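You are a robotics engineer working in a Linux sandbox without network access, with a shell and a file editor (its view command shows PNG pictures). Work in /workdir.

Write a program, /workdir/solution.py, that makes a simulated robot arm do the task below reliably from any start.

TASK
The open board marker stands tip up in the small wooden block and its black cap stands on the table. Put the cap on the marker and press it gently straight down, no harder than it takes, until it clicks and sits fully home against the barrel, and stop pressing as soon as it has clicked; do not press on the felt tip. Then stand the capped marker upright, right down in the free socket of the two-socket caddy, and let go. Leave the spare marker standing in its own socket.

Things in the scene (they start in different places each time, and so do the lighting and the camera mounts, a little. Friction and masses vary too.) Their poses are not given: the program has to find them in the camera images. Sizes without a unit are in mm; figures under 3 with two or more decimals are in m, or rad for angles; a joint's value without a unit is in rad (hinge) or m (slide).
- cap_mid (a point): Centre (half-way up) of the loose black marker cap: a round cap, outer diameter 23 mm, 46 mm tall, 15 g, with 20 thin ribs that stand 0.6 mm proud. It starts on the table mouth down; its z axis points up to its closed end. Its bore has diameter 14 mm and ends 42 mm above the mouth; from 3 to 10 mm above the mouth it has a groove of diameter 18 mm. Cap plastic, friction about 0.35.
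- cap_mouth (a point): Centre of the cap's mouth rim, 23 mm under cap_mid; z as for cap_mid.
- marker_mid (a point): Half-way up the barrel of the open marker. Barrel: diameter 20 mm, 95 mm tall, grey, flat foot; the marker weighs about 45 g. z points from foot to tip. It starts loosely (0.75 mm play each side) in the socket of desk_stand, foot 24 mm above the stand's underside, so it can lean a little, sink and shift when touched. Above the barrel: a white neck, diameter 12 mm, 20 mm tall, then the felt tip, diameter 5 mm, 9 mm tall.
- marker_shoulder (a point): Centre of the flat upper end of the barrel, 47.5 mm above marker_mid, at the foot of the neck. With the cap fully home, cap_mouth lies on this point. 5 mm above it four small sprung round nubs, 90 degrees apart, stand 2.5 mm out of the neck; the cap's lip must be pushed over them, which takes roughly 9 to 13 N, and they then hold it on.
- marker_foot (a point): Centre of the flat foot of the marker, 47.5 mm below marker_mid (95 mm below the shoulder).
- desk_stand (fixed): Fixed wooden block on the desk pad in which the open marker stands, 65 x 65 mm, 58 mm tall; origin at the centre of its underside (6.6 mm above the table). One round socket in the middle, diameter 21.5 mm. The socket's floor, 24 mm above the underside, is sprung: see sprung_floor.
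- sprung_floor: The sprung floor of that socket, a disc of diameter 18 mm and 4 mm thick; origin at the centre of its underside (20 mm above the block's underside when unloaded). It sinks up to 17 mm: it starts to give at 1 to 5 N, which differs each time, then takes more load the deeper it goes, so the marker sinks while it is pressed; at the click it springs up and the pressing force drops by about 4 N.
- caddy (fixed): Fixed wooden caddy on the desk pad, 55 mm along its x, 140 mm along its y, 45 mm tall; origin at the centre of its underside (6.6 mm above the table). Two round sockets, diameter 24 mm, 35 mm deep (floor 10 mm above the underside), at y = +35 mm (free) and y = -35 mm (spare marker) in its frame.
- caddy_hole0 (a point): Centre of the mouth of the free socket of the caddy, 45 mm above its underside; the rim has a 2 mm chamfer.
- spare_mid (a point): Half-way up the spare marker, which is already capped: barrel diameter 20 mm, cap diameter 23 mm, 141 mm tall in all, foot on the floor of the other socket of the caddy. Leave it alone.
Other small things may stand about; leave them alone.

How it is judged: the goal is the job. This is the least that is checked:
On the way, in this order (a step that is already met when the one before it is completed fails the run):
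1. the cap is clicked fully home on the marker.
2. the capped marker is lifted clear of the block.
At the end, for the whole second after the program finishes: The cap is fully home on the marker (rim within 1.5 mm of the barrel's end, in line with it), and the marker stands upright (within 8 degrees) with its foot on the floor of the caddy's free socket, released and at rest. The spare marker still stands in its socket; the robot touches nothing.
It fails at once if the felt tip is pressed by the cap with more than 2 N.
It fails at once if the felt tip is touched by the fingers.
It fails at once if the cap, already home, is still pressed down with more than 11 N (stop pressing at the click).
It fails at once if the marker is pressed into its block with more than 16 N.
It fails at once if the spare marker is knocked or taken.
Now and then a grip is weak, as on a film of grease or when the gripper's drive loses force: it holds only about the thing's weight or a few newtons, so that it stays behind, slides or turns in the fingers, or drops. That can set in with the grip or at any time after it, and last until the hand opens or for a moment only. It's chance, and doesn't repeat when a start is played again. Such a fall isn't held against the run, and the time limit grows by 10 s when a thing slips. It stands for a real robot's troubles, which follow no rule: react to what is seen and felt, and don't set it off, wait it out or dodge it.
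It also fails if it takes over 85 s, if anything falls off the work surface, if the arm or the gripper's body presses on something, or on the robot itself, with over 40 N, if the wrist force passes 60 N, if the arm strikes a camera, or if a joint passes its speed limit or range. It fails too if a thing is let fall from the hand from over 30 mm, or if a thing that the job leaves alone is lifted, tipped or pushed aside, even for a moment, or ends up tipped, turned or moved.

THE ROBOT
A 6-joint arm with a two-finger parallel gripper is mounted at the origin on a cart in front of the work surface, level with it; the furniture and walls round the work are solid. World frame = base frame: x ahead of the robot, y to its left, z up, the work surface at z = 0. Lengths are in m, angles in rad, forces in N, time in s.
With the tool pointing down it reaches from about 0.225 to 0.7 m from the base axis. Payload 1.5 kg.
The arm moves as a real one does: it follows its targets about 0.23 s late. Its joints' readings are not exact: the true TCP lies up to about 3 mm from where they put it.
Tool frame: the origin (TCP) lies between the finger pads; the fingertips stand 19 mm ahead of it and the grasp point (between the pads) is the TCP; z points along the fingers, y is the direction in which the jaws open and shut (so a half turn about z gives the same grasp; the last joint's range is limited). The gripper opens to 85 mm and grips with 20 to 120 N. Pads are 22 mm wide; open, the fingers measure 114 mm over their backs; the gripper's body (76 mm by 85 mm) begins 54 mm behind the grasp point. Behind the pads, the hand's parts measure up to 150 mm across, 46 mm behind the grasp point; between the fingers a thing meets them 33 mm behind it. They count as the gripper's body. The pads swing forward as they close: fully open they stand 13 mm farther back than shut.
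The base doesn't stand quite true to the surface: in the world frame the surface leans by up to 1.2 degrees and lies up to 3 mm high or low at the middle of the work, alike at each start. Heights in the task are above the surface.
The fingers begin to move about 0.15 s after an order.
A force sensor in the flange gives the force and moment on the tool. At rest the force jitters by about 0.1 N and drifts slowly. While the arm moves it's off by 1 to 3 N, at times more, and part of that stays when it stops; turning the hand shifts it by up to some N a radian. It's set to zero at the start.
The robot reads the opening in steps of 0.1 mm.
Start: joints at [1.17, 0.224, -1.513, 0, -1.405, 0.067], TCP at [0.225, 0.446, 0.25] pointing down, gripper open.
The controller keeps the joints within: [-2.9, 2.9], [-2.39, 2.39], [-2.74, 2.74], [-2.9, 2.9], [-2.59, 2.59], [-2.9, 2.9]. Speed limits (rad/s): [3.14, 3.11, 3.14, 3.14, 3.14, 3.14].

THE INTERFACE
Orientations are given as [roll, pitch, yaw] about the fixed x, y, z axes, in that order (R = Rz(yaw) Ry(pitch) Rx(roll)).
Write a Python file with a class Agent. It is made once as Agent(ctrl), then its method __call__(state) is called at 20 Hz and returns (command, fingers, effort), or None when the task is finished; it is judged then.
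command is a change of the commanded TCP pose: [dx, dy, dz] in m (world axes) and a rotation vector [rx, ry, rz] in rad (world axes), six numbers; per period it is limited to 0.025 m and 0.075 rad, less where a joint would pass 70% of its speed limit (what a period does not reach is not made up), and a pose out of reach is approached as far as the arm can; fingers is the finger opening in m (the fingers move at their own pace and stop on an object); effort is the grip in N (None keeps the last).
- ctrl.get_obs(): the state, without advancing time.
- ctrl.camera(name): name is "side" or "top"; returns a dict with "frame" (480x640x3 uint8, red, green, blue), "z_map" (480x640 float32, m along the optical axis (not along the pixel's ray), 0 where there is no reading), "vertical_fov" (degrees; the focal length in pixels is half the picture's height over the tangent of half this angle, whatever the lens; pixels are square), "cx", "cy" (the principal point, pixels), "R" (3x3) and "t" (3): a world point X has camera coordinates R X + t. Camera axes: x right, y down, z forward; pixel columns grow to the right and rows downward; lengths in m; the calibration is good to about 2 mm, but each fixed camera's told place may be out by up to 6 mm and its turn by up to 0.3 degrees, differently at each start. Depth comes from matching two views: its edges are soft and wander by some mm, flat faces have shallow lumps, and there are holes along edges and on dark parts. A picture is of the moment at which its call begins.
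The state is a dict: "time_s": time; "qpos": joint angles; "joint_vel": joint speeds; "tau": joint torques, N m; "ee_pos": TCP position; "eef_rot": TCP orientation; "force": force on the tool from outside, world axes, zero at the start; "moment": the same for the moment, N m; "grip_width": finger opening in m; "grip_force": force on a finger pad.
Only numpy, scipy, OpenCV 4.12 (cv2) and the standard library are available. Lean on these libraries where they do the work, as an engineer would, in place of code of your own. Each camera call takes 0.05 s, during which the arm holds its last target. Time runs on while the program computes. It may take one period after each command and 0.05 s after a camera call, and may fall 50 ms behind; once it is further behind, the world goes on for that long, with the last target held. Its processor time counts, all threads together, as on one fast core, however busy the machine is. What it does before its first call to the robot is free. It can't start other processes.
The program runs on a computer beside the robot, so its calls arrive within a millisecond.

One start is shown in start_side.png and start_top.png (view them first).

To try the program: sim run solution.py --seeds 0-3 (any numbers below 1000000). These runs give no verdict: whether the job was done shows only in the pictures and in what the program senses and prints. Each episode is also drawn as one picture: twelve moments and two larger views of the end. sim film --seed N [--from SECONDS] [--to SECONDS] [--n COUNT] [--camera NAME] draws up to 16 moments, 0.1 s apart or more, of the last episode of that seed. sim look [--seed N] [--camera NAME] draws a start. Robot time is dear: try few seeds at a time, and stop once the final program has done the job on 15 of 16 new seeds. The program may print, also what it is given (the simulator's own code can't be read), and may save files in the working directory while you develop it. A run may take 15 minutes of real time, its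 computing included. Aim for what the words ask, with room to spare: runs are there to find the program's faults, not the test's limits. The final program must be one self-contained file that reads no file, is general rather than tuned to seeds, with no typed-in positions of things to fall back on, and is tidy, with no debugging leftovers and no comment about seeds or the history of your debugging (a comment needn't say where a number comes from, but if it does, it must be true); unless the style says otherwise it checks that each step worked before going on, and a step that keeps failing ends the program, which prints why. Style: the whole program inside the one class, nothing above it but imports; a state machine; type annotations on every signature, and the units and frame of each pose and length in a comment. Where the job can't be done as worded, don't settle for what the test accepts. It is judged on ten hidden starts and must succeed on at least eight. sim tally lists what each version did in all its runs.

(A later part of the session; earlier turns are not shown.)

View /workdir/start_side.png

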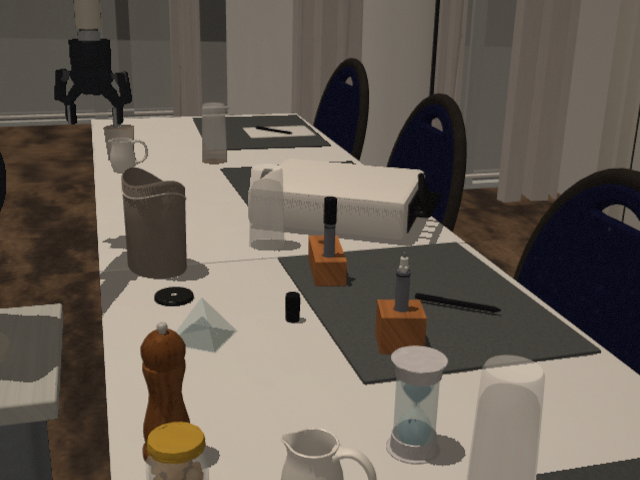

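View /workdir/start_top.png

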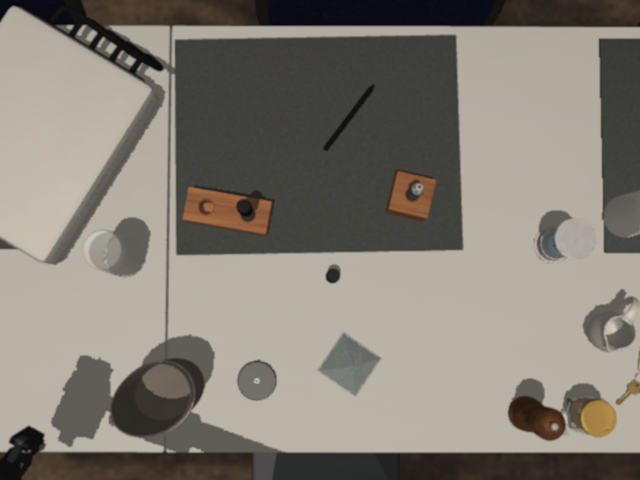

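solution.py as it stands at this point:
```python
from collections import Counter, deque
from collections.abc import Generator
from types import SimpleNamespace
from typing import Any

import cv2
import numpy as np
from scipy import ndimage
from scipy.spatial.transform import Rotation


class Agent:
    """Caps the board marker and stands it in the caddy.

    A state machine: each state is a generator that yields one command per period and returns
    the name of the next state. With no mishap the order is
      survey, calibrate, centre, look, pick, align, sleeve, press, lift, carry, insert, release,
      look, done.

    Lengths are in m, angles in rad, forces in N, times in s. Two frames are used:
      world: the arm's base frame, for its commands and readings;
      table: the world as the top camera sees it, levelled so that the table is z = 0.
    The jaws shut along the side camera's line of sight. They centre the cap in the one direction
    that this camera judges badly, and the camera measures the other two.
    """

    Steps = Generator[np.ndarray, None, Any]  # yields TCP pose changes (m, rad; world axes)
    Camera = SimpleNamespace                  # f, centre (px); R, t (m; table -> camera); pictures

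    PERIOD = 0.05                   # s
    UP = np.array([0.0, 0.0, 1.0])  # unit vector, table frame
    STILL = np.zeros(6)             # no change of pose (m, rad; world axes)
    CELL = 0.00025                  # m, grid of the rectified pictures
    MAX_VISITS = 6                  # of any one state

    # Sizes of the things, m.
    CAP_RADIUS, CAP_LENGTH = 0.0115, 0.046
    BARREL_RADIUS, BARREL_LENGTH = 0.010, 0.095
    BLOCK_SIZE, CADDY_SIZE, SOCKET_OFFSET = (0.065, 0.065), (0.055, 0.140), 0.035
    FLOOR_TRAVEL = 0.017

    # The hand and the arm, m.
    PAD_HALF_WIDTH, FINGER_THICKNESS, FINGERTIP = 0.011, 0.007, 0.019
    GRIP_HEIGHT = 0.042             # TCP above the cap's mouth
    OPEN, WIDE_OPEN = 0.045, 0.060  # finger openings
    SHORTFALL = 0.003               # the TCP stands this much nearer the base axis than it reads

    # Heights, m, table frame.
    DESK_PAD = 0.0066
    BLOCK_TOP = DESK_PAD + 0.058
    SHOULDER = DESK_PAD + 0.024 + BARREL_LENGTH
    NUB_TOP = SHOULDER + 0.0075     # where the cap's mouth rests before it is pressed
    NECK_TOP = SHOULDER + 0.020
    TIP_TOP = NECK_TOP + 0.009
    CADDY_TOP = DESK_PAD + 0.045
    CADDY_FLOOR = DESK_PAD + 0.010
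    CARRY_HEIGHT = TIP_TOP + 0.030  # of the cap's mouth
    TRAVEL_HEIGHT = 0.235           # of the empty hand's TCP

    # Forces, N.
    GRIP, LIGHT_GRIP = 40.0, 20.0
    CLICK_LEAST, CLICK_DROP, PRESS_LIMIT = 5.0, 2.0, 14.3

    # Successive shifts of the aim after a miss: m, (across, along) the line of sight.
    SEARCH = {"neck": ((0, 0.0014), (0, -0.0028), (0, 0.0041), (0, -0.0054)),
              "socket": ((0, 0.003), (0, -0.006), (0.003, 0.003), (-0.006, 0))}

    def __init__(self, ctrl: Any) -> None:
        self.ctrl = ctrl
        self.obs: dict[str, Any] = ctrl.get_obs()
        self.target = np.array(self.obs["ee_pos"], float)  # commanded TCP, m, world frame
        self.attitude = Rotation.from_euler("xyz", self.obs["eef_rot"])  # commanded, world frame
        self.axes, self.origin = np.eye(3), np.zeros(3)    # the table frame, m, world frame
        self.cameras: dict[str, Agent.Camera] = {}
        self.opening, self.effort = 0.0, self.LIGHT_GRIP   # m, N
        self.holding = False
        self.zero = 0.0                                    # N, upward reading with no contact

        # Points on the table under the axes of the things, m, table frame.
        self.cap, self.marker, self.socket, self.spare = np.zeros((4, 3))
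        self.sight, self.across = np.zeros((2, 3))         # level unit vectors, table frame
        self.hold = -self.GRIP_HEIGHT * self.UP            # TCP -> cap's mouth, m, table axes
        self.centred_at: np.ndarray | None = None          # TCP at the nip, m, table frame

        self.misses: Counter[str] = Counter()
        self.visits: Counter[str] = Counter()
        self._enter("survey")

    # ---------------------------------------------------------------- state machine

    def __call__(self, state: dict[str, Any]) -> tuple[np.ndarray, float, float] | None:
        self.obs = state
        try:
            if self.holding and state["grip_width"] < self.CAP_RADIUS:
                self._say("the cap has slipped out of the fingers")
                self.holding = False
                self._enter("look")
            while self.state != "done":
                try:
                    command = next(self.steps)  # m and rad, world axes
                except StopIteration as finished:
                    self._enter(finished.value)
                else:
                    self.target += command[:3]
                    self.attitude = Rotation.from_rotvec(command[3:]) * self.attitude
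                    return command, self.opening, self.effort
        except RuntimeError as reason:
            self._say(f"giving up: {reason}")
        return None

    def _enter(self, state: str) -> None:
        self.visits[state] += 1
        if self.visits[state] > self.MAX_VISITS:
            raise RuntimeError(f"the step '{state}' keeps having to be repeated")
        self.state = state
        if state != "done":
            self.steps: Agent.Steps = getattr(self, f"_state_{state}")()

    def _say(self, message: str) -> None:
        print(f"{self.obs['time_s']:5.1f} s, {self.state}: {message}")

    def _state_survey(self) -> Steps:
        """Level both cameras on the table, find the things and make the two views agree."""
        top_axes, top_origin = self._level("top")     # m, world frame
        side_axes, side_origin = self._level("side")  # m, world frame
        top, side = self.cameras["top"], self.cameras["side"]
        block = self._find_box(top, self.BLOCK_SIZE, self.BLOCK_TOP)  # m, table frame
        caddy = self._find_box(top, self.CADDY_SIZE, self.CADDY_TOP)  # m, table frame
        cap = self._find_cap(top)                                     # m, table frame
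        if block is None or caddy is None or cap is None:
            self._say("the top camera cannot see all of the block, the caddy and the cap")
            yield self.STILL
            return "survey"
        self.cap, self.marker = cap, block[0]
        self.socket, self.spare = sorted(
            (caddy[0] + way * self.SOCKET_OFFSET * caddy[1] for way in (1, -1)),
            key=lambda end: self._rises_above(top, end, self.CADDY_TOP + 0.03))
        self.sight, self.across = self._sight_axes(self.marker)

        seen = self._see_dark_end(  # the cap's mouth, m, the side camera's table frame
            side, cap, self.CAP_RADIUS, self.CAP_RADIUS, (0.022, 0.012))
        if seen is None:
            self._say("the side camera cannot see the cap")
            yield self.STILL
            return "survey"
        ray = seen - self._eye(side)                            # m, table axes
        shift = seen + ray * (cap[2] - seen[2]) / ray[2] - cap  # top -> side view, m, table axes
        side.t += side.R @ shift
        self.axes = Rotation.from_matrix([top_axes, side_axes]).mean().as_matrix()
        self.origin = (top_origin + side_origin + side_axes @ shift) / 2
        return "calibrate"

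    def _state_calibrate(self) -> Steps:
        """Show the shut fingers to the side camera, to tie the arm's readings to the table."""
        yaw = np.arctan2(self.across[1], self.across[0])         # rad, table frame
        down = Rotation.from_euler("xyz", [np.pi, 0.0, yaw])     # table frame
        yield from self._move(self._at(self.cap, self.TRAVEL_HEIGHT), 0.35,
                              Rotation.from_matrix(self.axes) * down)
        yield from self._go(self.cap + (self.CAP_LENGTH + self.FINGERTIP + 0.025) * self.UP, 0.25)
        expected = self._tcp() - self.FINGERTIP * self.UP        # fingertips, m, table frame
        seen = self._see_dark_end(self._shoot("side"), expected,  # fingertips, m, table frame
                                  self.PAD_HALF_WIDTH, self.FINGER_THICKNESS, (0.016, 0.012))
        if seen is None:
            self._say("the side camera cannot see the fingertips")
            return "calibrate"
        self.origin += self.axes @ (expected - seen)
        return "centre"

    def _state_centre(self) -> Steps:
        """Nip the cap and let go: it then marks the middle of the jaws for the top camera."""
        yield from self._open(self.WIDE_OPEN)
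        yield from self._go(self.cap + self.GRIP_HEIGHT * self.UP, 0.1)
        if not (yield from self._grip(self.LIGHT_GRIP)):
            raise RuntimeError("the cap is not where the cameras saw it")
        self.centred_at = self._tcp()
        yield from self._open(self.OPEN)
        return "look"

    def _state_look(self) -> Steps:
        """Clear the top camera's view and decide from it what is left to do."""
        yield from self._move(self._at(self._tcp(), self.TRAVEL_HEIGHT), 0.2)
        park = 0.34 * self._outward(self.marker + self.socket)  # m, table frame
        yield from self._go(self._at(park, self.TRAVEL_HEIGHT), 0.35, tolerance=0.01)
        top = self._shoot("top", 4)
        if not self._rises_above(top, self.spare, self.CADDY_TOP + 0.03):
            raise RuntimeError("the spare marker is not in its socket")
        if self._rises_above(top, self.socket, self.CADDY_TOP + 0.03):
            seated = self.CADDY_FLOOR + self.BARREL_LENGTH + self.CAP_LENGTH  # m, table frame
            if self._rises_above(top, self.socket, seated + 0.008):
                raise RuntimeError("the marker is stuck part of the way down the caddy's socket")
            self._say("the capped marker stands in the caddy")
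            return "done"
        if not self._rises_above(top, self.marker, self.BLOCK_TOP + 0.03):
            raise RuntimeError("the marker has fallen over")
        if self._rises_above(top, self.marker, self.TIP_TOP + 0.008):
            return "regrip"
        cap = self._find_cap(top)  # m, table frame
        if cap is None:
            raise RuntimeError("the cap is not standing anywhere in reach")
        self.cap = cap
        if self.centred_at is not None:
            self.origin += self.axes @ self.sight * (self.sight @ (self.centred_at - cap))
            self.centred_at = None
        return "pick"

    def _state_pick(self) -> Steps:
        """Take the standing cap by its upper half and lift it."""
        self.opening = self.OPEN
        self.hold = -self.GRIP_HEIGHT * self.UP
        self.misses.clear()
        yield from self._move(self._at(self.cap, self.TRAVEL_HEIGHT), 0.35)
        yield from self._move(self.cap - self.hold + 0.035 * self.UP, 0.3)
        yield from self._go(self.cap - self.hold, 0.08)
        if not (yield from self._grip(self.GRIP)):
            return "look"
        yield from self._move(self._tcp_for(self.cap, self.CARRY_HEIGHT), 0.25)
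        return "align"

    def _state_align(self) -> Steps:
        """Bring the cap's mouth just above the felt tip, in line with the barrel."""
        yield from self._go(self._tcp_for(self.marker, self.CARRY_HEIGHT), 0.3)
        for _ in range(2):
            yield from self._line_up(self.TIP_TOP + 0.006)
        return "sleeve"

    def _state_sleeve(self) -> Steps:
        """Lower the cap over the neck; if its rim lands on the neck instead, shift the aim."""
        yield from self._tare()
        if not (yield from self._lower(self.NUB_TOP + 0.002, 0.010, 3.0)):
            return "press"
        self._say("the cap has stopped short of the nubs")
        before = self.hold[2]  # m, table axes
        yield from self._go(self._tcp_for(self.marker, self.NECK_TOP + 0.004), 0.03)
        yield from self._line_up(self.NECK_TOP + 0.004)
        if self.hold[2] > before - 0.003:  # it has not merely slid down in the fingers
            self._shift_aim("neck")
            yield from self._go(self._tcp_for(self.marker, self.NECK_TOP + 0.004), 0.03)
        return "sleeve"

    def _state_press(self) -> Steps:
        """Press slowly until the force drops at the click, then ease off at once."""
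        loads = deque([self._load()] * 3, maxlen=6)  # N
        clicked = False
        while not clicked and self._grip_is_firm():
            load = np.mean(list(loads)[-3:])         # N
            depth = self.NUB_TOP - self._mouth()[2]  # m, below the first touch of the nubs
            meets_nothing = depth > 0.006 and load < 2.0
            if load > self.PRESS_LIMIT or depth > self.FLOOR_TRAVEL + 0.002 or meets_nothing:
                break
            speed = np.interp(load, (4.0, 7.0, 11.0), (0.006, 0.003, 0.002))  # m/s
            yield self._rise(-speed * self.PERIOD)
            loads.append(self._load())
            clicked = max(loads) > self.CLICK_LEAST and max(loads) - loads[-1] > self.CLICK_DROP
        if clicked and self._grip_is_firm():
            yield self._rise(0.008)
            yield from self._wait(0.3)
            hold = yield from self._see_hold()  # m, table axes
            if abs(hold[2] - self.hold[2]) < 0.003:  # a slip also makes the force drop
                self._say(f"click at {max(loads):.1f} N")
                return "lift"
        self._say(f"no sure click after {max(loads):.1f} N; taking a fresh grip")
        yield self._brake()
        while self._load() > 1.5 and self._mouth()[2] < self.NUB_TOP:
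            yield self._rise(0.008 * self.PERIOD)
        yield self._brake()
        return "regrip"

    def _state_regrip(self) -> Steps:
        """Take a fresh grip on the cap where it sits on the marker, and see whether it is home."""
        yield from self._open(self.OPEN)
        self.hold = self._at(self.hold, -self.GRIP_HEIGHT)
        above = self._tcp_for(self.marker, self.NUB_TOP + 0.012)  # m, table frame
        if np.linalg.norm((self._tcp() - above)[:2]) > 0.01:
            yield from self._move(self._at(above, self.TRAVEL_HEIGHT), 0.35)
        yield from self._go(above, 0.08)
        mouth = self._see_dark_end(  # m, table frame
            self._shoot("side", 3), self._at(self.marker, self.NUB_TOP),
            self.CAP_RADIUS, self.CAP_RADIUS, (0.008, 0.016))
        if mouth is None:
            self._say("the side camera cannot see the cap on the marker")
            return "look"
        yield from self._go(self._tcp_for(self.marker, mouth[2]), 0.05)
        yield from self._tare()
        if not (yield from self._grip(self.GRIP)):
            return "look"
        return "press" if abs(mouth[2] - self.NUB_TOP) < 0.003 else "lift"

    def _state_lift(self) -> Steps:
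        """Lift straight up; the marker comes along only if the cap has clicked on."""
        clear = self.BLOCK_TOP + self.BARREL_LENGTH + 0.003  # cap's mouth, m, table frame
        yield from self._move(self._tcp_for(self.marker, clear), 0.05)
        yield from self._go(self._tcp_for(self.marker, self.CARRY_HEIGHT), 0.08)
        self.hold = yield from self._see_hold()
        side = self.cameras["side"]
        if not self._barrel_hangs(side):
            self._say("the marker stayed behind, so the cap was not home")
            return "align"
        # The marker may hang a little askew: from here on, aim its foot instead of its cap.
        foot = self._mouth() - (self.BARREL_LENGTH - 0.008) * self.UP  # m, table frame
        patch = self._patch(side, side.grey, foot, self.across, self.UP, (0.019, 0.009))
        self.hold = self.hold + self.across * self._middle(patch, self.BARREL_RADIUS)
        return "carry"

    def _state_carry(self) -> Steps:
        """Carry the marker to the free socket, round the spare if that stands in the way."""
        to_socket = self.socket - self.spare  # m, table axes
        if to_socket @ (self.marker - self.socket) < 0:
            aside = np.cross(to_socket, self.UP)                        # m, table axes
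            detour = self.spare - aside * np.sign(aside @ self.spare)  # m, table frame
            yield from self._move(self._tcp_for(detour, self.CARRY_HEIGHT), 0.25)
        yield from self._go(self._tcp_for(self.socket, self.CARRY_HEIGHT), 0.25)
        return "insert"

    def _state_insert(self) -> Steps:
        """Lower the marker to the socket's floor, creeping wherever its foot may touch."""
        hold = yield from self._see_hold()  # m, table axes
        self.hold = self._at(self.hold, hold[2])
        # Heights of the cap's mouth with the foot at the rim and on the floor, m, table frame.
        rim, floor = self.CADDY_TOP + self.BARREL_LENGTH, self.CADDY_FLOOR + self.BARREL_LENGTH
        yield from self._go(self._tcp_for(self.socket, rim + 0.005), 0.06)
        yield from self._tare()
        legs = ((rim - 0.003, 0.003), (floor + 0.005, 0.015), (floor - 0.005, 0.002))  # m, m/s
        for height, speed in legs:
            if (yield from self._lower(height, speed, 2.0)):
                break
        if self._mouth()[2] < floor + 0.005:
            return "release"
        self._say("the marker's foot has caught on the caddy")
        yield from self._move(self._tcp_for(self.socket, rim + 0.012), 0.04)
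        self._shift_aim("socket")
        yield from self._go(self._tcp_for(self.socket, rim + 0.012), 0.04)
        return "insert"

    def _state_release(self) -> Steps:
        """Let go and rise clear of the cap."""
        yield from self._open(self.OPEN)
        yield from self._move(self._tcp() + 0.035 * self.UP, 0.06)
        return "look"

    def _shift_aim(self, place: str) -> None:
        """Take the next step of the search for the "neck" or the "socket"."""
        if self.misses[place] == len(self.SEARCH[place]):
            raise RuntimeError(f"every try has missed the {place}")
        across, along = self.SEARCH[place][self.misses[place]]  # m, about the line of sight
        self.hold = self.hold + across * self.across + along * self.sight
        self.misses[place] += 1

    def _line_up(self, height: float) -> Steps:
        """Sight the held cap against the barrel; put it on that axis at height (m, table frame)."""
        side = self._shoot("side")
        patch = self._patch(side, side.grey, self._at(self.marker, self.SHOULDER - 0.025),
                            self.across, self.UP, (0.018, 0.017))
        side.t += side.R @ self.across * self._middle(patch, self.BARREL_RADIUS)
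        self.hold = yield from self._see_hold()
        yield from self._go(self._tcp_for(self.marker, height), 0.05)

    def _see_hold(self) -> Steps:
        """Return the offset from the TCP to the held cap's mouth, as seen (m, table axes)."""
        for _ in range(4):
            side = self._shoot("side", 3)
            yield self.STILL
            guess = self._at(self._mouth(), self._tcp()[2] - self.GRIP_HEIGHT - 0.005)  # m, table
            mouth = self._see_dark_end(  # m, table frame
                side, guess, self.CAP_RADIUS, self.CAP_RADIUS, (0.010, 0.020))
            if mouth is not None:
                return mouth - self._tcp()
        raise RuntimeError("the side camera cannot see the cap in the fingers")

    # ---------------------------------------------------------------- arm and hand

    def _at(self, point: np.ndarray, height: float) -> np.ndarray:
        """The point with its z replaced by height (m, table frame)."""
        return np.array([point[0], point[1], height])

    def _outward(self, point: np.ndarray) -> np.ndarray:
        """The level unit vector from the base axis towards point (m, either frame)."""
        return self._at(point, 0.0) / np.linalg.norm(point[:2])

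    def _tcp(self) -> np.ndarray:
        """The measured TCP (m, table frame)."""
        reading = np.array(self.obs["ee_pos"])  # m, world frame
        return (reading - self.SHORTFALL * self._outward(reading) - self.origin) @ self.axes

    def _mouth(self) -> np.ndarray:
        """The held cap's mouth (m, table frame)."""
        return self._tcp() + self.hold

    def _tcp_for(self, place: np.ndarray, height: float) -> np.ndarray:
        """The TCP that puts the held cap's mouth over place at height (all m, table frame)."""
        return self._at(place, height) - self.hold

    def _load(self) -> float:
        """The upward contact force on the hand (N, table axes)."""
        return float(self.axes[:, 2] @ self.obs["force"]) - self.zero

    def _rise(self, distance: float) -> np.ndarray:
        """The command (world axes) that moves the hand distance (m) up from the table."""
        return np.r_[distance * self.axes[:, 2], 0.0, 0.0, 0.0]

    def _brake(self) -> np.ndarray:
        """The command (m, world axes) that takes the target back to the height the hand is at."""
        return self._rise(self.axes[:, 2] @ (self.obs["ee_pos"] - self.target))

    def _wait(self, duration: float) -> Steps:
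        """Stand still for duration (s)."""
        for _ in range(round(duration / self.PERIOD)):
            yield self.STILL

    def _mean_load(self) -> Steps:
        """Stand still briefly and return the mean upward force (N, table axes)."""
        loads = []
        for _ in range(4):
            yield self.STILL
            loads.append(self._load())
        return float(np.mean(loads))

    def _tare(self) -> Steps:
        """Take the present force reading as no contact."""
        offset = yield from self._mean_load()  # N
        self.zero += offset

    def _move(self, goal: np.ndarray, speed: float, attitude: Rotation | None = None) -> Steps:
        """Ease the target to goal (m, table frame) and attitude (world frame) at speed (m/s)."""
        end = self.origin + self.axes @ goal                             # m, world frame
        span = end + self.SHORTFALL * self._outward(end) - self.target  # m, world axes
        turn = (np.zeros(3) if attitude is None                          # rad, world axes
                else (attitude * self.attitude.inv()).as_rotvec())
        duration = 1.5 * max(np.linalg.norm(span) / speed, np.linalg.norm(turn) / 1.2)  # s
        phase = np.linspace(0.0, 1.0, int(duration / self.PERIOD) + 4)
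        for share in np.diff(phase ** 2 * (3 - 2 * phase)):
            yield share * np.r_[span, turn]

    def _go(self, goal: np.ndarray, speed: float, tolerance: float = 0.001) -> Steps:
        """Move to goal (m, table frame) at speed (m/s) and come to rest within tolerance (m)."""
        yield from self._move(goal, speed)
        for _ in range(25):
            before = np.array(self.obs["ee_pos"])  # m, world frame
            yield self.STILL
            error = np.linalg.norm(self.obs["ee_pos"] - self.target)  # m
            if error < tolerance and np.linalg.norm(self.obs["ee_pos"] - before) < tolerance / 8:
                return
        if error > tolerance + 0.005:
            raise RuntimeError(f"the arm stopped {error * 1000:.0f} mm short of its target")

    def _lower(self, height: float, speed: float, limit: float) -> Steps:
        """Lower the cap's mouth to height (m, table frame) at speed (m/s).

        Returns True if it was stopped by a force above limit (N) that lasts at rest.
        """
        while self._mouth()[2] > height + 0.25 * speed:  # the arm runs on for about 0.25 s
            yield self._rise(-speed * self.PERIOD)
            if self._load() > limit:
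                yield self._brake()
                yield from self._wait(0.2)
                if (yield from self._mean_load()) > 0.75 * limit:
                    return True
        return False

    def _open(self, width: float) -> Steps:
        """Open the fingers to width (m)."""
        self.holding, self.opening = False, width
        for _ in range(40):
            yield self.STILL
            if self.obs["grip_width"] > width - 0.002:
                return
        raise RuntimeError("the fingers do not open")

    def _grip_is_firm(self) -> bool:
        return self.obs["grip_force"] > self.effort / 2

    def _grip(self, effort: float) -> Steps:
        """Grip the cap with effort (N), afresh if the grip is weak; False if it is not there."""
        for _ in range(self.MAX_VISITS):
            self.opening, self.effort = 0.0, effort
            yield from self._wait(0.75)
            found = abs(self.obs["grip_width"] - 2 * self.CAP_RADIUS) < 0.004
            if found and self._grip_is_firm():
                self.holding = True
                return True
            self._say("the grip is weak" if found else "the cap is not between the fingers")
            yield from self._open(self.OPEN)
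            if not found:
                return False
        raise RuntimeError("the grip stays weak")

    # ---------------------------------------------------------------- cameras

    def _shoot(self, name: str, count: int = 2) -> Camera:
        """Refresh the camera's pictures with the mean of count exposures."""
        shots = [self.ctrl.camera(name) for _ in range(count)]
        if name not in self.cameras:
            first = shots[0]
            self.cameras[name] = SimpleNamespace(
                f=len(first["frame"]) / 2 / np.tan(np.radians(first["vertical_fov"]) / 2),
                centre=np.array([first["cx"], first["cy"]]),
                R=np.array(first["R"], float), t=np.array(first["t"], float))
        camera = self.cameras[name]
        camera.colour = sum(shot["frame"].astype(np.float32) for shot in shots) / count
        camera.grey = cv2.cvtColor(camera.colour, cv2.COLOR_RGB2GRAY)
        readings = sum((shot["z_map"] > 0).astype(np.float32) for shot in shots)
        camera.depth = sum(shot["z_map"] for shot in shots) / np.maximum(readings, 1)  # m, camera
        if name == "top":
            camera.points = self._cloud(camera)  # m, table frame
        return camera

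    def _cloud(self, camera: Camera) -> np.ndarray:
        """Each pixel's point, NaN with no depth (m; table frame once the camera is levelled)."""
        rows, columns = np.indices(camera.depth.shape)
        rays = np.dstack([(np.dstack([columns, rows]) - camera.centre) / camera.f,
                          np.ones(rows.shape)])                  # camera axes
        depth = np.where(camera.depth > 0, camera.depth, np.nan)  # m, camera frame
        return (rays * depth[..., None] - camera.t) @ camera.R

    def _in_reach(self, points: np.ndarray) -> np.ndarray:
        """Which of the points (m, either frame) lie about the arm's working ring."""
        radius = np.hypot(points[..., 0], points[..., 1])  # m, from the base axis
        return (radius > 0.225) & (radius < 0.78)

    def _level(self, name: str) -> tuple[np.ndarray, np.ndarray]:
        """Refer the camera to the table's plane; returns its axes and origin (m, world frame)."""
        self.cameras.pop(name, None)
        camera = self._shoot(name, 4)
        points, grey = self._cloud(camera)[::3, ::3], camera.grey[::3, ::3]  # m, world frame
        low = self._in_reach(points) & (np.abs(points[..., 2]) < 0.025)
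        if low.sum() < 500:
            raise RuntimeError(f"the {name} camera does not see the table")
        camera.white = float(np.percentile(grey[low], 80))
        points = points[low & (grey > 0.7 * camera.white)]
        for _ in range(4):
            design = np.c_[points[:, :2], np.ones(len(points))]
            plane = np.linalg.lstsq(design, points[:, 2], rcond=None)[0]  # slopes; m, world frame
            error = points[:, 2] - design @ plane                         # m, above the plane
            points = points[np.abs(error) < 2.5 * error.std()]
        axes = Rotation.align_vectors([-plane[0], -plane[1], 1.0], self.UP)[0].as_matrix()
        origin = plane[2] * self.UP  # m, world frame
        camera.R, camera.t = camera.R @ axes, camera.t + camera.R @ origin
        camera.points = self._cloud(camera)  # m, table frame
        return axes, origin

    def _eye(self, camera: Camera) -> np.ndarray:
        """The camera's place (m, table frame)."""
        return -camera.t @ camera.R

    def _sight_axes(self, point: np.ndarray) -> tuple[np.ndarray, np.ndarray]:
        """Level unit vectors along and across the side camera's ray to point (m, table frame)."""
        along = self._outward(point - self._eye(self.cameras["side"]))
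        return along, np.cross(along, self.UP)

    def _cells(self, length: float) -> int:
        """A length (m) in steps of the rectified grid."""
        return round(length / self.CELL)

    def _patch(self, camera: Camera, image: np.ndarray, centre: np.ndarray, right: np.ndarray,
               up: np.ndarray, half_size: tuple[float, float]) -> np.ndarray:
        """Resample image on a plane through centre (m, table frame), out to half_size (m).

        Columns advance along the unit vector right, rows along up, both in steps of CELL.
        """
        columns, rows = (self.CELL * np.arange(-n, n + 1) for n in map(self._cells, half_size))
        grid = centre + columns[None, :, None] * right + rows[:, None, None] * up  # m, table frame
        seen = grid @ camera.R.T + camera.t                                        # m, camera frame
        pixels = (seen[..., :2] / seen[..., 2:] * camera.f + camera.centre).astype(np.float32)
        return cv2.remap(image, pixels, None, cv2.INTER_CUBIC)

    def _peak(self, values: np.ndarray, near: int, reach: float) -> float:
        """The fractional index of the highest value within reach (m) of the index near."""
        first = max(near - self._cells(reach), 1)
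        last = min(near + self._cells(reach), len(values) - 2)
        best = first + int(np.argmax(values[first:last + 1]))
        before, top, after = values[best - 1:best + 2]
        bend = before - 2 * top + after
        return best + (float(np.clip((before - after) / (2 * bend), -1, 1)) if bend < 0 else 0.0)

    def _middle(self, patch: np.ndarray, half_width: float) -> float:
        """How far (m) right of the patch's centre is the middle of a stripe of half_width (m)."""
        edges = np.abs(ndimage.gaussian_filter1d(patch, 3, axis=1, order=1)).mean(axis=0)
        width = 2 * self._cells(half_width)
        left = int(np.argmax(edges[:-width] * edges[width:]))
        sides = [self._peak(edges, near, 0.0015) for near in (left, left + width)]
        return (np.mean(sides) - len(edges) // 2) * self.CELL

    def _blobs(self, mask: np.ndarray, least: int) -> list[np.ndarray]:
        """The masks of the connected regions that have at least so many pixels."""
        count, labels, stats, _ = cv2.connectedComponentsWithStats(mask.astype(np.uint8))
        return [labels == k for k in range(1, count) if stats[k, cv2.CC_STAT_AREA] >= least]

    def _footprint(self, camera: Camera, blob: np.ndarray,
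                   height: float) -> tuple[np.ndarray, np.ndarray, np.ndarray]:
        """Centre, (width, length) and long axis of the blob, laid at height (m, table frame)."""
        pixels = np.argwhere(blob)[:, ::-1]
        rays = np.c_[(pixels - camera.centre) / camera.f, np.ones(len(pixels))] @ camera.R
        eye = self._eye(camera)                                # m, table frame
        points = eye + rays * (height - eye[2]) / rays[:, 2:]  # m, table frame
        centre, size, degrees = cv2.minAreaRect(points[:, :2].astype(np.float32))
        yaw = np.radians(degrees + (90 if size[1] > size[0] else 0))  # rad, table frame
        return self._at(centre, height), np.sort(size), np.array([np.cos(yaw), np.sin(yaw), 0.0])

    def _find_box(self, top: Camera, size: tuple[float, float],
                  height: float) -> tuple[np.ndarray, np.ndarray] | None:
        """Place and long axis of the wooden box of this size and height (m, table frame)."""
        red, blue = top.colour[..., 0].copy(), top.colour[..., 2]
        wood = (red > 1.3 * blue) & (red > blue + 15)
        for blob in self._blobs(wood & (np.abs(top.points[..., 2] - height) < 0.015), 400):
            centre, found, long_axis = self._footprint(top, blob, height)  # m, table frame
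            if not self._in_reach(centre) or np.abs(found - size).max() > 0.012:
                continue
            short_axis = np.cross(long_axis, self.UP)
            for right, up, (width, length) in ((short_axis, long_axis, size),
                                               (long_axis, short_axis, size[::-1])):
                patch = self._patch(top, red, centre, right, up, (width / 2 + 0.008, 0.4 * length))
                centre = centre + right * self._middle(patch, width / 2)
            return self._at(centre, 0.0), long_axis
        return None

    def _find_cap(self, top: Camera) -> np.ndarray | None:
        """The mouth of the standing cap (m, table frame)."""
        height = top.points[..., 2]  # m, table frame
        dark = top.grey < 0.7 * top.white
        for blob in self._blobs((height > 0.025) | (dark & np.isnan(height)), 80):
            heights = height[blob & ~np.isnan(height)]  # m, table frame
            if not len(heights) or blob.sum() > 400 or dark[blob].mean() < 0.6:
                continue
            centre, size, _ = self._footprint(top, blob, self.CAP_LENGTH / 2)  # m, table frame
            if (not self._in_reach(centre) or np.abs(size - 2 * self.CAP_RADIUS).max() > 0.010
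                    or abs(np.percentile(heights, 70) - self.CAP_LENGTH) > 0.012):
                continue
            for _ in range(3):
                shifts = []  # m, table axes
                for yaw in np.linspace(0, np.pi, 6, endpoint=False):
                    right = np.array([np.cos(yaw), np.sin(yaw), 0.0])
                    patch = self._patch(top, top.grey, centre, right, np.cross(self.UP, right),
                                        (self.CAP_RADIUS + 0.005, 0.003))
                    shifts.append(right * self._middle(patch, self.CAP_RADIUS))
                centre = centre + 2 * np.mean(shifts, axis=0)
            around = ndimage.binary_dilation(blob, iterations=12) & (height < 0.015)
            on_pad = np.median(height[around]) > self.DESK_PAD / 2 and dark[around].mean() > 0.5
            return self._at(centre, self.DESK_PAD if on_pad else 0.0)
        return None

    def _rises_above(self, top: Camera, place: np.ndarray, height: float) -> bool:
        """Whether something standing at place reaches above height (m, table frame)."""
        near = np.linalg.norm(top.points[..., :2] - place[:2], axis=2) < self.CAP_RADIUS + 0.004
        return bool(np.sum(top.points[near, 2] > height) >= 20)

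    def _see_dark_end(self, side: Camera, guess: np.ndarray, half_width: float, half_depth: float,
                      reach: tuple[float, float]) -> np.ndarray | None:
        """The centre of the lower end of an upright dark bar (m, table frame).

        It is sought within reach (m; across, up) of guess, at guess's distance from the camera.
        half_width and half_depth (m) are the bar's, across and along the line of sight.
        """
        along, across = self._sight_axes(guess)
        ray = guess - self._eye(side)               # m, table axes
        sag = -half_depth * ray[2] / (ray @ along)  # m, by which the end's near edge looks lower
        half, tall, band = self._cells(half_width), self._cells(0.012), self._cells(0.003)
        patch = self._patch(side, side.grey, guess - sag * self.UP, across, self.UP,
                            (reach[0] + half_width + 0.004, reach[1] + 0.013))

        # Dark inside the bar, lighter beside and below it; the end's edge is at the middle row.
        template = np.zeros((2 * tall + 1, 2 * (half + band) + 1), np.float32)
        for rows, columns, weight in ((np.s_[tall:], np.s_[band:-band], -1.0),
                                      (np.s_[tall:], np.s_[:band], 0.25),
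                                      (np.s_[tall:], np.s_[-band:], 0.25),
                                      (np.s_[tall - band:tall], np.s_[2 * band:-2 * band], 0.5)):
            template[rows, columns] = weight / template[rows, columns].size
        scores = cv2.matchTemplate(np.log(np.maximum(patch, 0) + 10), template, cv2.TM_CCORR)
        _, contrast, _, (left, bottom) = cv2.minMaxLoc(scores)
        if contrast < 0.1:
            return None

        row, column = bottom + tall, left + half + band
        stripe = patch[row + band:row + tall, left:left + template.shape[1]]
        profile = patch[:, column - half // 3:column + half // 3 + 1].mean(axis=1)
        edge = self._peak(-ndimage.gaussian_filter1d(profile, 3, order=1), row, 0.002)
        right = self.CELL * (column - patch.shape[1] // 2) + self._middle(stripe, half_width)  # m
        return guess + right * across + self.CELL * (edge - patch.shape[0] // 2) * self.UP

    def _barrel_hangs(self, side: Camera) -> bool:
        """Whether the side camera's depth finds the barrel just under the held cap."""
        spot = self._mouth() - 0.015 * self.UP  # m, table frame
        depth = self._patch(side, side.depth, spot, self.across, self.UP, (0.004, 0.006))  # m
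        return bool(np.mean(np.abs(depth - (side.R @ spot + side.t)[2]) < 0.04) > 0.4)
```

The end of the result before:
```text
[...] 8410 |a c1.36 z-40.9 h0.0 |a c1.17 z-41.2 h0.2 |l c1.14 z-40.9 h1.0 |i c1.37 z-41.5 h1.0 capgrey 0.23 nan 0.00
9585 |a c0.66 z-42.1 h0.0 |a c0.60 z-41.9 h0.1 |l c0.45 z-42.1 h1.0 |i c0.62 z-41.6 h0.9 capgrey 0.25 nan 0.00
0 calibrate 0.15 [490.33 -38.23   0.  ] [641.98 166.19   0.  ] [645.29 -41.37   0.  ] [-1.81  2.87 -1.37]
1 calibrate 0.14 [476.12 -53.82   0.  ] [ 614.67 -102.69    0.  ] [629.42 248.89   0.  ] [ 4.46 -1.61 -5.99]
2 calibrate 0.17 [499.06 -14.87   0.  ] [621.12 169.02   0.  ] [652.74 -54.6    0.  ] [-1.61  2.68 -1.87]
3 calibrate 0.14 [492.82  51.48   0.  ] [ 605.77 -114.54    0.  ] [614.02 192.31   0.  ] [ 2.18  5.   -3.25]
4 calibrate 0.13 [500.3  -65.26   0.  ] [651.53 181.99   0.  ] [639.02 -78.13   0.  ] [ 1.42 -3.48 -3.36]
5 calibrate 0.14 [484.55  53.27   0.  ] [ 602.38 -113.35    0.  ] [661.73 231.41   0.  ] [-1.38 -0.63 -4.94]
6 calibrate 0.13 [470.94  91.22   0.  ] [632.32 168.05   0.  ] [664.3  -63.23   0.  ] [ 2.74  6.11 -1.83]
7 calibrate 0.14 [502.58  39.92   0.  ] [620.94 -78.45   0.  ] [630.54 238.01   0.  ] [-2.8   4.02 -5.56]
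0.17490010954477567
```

```bash
cd /workdir; sed -i 's/if contrast < 0.1:/if contrast < 0.2:/' solution.py; cat > inj_tail.py <<'E'


_Dev=Agent
class Agent(_Dev):
    def __init__(s,c): s.done=set(); s.until=-1; s.gap=0; s.weak=False; super().__init__(c)
    def once(s,k,cond):
        if k in FAULTS and k not in s.done and cond: s.done.add(k); print('   ** inject',k,round(s.obs['time_s'],2)); return True
    def __call__(s,st):
        st=dict(st); s.obs=st; t=st['time_s']; z=s._mouth()[2]
        if s.once('neck+',s.state=='align'): s.hold=s.hold-.0028*s.sight
        if s.once('neck-',s.state=='align'): s.hold=s.hold+.0028*s.sight
        if s.once('socket',s.state=='insert'): s.socket=s.socket+.004*s.across; s.so=1
        if s.state=='release' and getattr(s,'so',0): s.socket=s.socket-.004*s.across; s.so=0
        if s.once('weakpress',s.state=='press' and s._load()>5.5): s.weak=True
        if s.once('weakclick',s.state=='press' and 'pk' in s.__dict__ and s.pk>7 and s._load()<s.pk-2.5): s.weak=True
        s.pk=max(getattr(s,'pk',0),s._load()) if s.state=='press' else 0
        if s.opening>0: s.weak=False
        if s.weak: st['grip_force']=3.
        if s.once('falseclick',s.state=='press' and s._load()>6): st['force']=np.array(st['force'])-[0,0,3]
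        if s.once('dropsleeve',s.state=='sleeve' and z<.144): s.until=t+.3; s.gap=.026
        if s.once('slidepress',s.state=='press' and s._load()>5.5): s.until=t+.3; s.gap=.0245
        if s.once('stay',s.state=='lift' and z>.128): s.until=t+1.2; s.gap=.027
        r=super().__call__(st)
        if r is not None and t<s.until and r[1]==0: r=(r[0],s.gap,r[2])
        return r
E
mk(){ (cat solution.py dev_tail.py; echo "FAULTS=$2"; cat inj_tail.py) > $1.py; }
mk injA "('neck+','weakpress','socket')"; mk injB "('dropsleeve','weakclick','stay')"; mk injC "('neck-','falseclick')"; mk injD "('slidepress',)"
(sim run injA.py --seeds 7 > a.txt; sim run injB.py --seeds 11 > b.txt; sim run injC.py --seeds 12 > c.txt;  sim run injD.py --seeds 9 > d.txt); cat a.txt b.txt c.txt d.txt
```

```text
seed 7: ran (56.77 s, 0.07 s of it while the program computed)
  peaks (forces smoothed over 0.04 s; joint_speed as a share of its limit): {'wrist_N': 10.48, 'joint_speed': 0.35}
  printed:
      0.0 > survey hold [  0.   0. -42.] mouth z 207.7 load 0.0 w 85.4 gf 0.0
    ID 9585
            dark end [-7.26  2.77  2.77]
      0.0 > calibrate hold [  0.   0. -42.] mouth z 203.8 load 0.0 w 85.4 gf 0.0
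            dark end [-0.65 -0.25 71.56]
      4.4 > centre hold [  0.   0. -42.] mouth z 48.6 load 0.3 w 0.0 gf 0.0
      7.5 > look hold [  0.   0. -42.] mouth z 0.6 load 1.0 w 44.9 gf 0.0
     10.3 > pick hold [  0.   0. -42.] mouth z 194.4 load -0.3 w 45.0 gf 0.0
     15.4 > align hold [  0.   0. -42.] mouth z 164.8 load -0.3 w 21.3 gf 39.1
       ** inject neck+ 15.47
            dark end [  0.21   5.79 186.  ]
            dark end [-8.0000e-02  5.9700e+00  1.6141e+02]
     19.1 > sleeve hold [  0.13  -2.8  -41.03] mouth z 161.3 load -0.2 w 21.3 gf 39.1
     21.6 s, sleeve: the cap has stopped short of the nubs
            dark end [  0.39   5.35 149.46]
     24.5 > sleeve hold [  0.53  -1.4  -41.65] mouth z 150.3 load -1.0 w 21.3 gf 39.1
     26.2 > press hold [  0.53  -1.4  -41.65] mouth z 137.4 load 0.6 w 21.3 gf 39.1
       ** inject weakpress 27.62
     27.6 s, press: no sure click after 5.9 N; taking a fresh grip
     28.9 > regrip hold [  0.53  -1.4  -41.65] mouth z 134.5 load 0.7 w 21.3 gf 3.0
            dark end [ -0.41   1.14 134.24]
     32.3 > press hold [  0.53  -1.4  -42.  ] mouth z 134.8 load 0.7 w 21.3 gf 40.0
            dark end [ -0.28   4.11 119.07]
     37.2 s, press: click at 10.6 N
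     37.2 > lift hold [  0.53  -1.4  -42.  ] mouth z 120.0 load 6.0 w 21.3 gf 39.3
            dark end [ -0.48   4.51 184.54]
     39.7 > carry hold [  1.33  -1.4  -42.49] mouth z 184.5 load -0.8 w 21.3 gf 39.1
     42.5 > insert hold [  1.33  -1.4  -42.49] mouth z 185.6 load -1.1 w 21.3 gf 39.1
       ** inject socket 42.67
            dark end [ -2.98   5.1  185.89]
     51.5 > release hold [  1.33  -1.4  -41.9 ] mouth z 113.2 load 3.7 w 21.3 gf 39.4
     52.8 > look hold [  1.33  -1.4  -41.9 ] mouth z 143.6 load 0.0 w 45.0 gf 0.0
     55.3 s, look: the capped marker stands in the caddy
     55.3 > done hold [  1.33  -1.4  -41.9 ] mouth z 194.7 load 0.5 w 45.0 gf 0.0
seed 7 drawn, picture: /workdir/pics/film_29_7.png
1 run
seed 11: ran (56.9 s, 0.05 s of it while the program computed)
  peaks (forces smoothed over 0.04 s; joint_speed as a share of its limit): {'wrist_N': 8.49, 'joint_speed': 0.32}
  printed:
      0.0 > survey hold [  0.   0. -42.] mouth z 207.7 load 0.0 w 85.4 gf 0.0
    ID 2580
            dark end [6.28 1.91 1.91]
      0.0 > calibrate hold [  0.   0. -42.] mouth z 198.7 load 0.0 w 85.4 gf 0.0
            dark end [-2.61  3.11 74.92]
      4.2 > centre hold [  0.   0. -42.] mouth z 51.9 load 0.7 w 0.0 gf 0.0
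      7.3 > look hold [  0.   0. -42.] mouth z 0.5 load 0.5 w 44.9 gf 0.0
     10.1 > pick hold [  0.   0. -42.] mouth z 194.4 load 0.3 w 45.0 gf 0.0
     15.1 > align hold [  0.   0. -42.] mouth z 164.7 load 0.9 w 21.3 gf 39.1
            dark end [-1.1000e-01  5.6600e+00  1.8585e+02]
            dark end [ -0.37   6.29 161.86]
     18.9 > sleeve hold [ -0.49   0.   -40.71] mouth z 161.1 load 0.2 w 21.3 gf 39.1
       ** inject dropsleeve 21.1
     21.8 > press hold [ -0.49   0.   -40.71] mouth z 137.2 load 2.4 w 21.3 gf 39.1
       ** inject weakclick 24.2
     24.2 s, press: no sure click after 8.5 N; taking a fresh grip
     25.5 > regrip hold [ -0.49   0.   -40.71] mouth z 132.4 load -0.4 w 21.3 gf 3.0
            dark end [ -1.53  -6.24 126.86]
     29.0 > lift hold [ -0.49   0.   -42.  ] mouth z 127.5 load 1.1 w 21.4 gf 39.6
       ** inject stay 29.5
     31.0 s, lift: the cap has slipped out of the fingers
     31.0 > look hold [ -0.49   0.   -42.  ] mouth z 184.4 load -0.3 w 6.2 gf 0.0
     33.0 > regrip hold [ -0.49   0.   -42.  ] mouth z 194.7 load -0.6 w 0.0 gf 0.0
            dark end [ -0.91  -6.42 126.68]
     38.5 > lift hold [ -0.49   0.   -42.  ] mouth z 127.3 load 0.9 w 21.6 gf 39.0
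            dark end [ -1.05   4.7  184.71]
     40.9 > carry hold [-1.00e-01  1.00e-02 -4.23e+01] mouth z 184.7 load -0.6 w 21.6 gf 39.1
     42.9 > insert hold [-1.00e-01  1.00e-02 -4.23e+01] mouth z 185.2 load -0.5 w 21.6 gf 39.1
            dark end [  0.65   4.8  185.27]
     51.9 > release hold [-1.00e-01  1.00e-02 -4.22e+01] mouth z 113.2 load 4.6 w 21.6 gf 39.6
     53.2 > look hold [-1.00e-01  1.00e-02 -4.22e+01] mouth z 143.6 load -0.0 w 45.0 gf 0.0
     55.4 s, look: the capped marker stands in the caddy
     55.4 > done hold [-1.00e-01  1.00e-02 -4.22e+01] mouth z 194.4 load 0.3 w 45.0 gf 0.0
seed 11 drawn, picture: /workdir/pics/film_30_11.png
1 run
seed 12: ran (65.15 s, 0.05 s of it while the program computed)
  peaks (forces smoothed over 0.04 s; joint_speed as a share of its limit): {'wrist_N': 9.4, 'joint_speed': 0.34}
  printed:
      0.0 > survey hold [  0.   0. -42.] mouth z 207.7 load 0.0 w 85.4 gf 0.0
    ID 6822
            dark end [-6.13  2.16  2.16]
      0.0 > calibrate hold [  0.   0. -42.] mouth z 201.5 load 0.0 w 85.4 gf 0.0
            dark end [-3.02  2.07 73.88]
      4.7 > centre hold [  0.   0. -42.] mouth z 50.9 load -0.2 w 0.0 gf 0.0
      7.8 > look hold [  0.   0. -42.] mouth z 0.5 load 0.4 w 44.9 gf 0.0
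     10.7 > pick hold [  0.   0. -42.] mouth z 194.3 load -0.0 w 45.0 gf 0.0
     15.8 > align hold [  0.   0. -42.] mouth z 164.7 load -0.3 w 21.3 gf 39.1
       ** inject neck- 15.9
            dark end [ -0.52   4.13 184.33]
            dark end [1.6000e-01 3.9800e+00 1.6109e+02]
     19.4 > sleeve hold [ -0.36   2.8  -43.02] mouth z 161.0 load 0.7 w 21.3 gf 39.1
     21.9 s, sleeve: the cap has stopped short of the nubs
            dark end [ -0.38   3.92 150.06]
     25.1 > sleeve hold [ -0.74   4.2  -43.08] mouth z 150.8 load -1.0 w 21.3 gf 39.1
     26.5 s, sleeve: the cap has stopped short of the nubs
            dark end [1.100e-01 3.380e+00 1.495e+02]
     29.8 > sleeve hold [ -0.63   1.4  -43.62] mouth z 150.8 load 0.3 w 21.3 gf 39.1
     31.5 > press hold [ -0.63   1.4  -43.62] mouth z 137.4 load 0.2 w 21.3 gf 39.1
       ** inject falseclick 32.8
            dark end [ -0.13   3.59 129.8 ]
     33.4 s, press: click at 5.8 N
     33.4 > lift hold [ -0.63   1.4  -43.62] mouth z 129.6 load 4.8 w 21.3 gf 39.7
            dark end [-7.0000e-02  4.1400e+00  1.8577e+02]
     35.5 s, lift: the marker stayed behind, so the cap was not home
     35.5 > align hold [ -0.7    1.4  -42.86] mouth z 185.8 load -0.6 w 21.3 gf 39.1
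            dark end [9.0000e-02 4.1500e+00 1.8581e+02]
            dark end [1.300e-01 4.320e+00 1.614e+02]
     38.9 > sleeve hold [ -0.47   1.4  -42.68] mouth z 161.3 load 0.5 w 21.3 gf 39.1
     41.7 > press hold [ -0.47   1.4  -42.68] mouth z 137.4 load 0.1 w 21.3 gf 39.1
            dark end [ -0.16   3.86 123.98]
     45.1 s, press: click at 8.5 N
     45.1 > lift hold [ -0.47   1.4  -42.68] mouth z 124.4 load 3.9 w 21.3 gf 39.9
            dark end [ -0.27   4.68 185.34]
     47.4 > carry hold [  0.49   1.4  -42.32] mouth z 185.3 load -1.6 w 21.3 gf 39.3
     50.8 > insert hold [  0.49   1.4  -42.32] mouth z 185.5 load -1.1 w 21.3 gf 39.3
            dark end [ -3.71   5.42 186.  ]
     59.9 > release hold [  0.49   1.4  -41.58] mouth z 112.7 load 3.1 w 21.3 gf 39.5
     61.2 > look hold [  0.49   1.4  -41.58] mouth z 143.1 load 0.9 w 45.0 gf 0.0
     63.6 s, look: the capped marker stands in the caddy
     63.6 > done hold [  0.49   1.4  -41.58] mouth z 194.9 load 1.6 w 45.0 gf 0.0
seed 12 drawn, picture: /workdir/pics/film_31_12.png
1 run
seed 9: ran (51.62 s, 0.07 s of it while the program computed)
  peaks (forces smoothed over 0.04 s; joint_speed as a share of its limit): {'wrist_N': 8.51, 'joint_speed': 0.35}
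  printed:
      0.0 > survey hold [  0.   0. -42.] mouth z 207.7 load 0.0 w 85.4 gf 0.0
    ID 7406
            dark end [-12.48   0.25   0.25]
      0.0 > calibrate hold [  0.   0. -42.] mouth z 200.6 load 0.0 w 85.4 gf 0.0
            dark end [ 0.32  1.36 73.16]
      4.7 > centre hold [  0.   0. -42.] mouth z 50.2 load 0.1 w 0.0 gf 0.0
      7.4 s, centre: the grip is weak
      8.8 > look hold [  0.   0. -42.] mouth z 0.6 load -0.6 w 44.9 gf 0.0
     11.6 > pick hold [  0.   0. -42.] mouth z 194.7 load -0.9 w 45.0 gf 0.0
     15.5 s, pick: the grip is weak
     17.8 > align hold [  0.   0. -42.] mouth z 164.6 load -1.4 w 21.0 gf 40.2
            dark end [9.0000e-02 4.5400e+00 1.8475e+02]
            dark end [1.400e-01 4.610e+00 1.613e+02]
     21.5 > sleeve hold [  0.23   0.   -42.39] mouth z 161.2 load -0.4 w 21.0 gf 40.2
     24.3 > press hold [  0.23   0.   -42.39] mouth z 137.4 load 0.2 w 21.0 gf 40.2
       ** inject slidepress 25.32
     25.5 s, press: no sure click after 6.2 N; taking a fresh grip
     25.6 > regrip hold [  0.23   0.   -42.39] mouth z 127.8 load 0.5 w 24.5 gf 0.0
            dark end [ -0.54   0.51 133.61]
     29.1 > press hold [  0.23   0.   -42.  ] mouth z 134.2 load 0.3 w 21.0 gf 40.4
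            dark end [ -0.89   3.08 125.96]
     32.2 s, press: click at 9.3 N
     32.2 > lift hold [  0.23   0.   -42.  ] mouth z 127.9 load -1.9 w 21.0 gf 40.3
            dark end [ -0.48   3.73 183.72]
     34.4 > carry hold [  1.04  -0.   -43.27] mouth z 183.7 load -1.4 w 21.0 gf 40.3
     37.0 > insert hold [  1.04  -0.   -43.27] mouth z 185.4 load -1.0 w 21.0 gf 40.3
            dark end [ -3.14   4.88 186.39]
     46.3 > release hold [  1.04  -0.   -42.12] mouth z 112.4 load 3.4 w 21.0 gf 40.6
     47.7 > look hold [  1.04  -0.   -42.12] mouth z 142.8 load 1.1 w 45.0 gf 0.0
     50.1 s, look: the capped marker stands in the caddy
     50.1 > done hold [  1.04  -0.   -42.12] mouth z 194.5 load 0.7 w 45.0 gf 0.0
seed 9 drawn, picture: /workdir/pics/film_32_9.png
1 run
```

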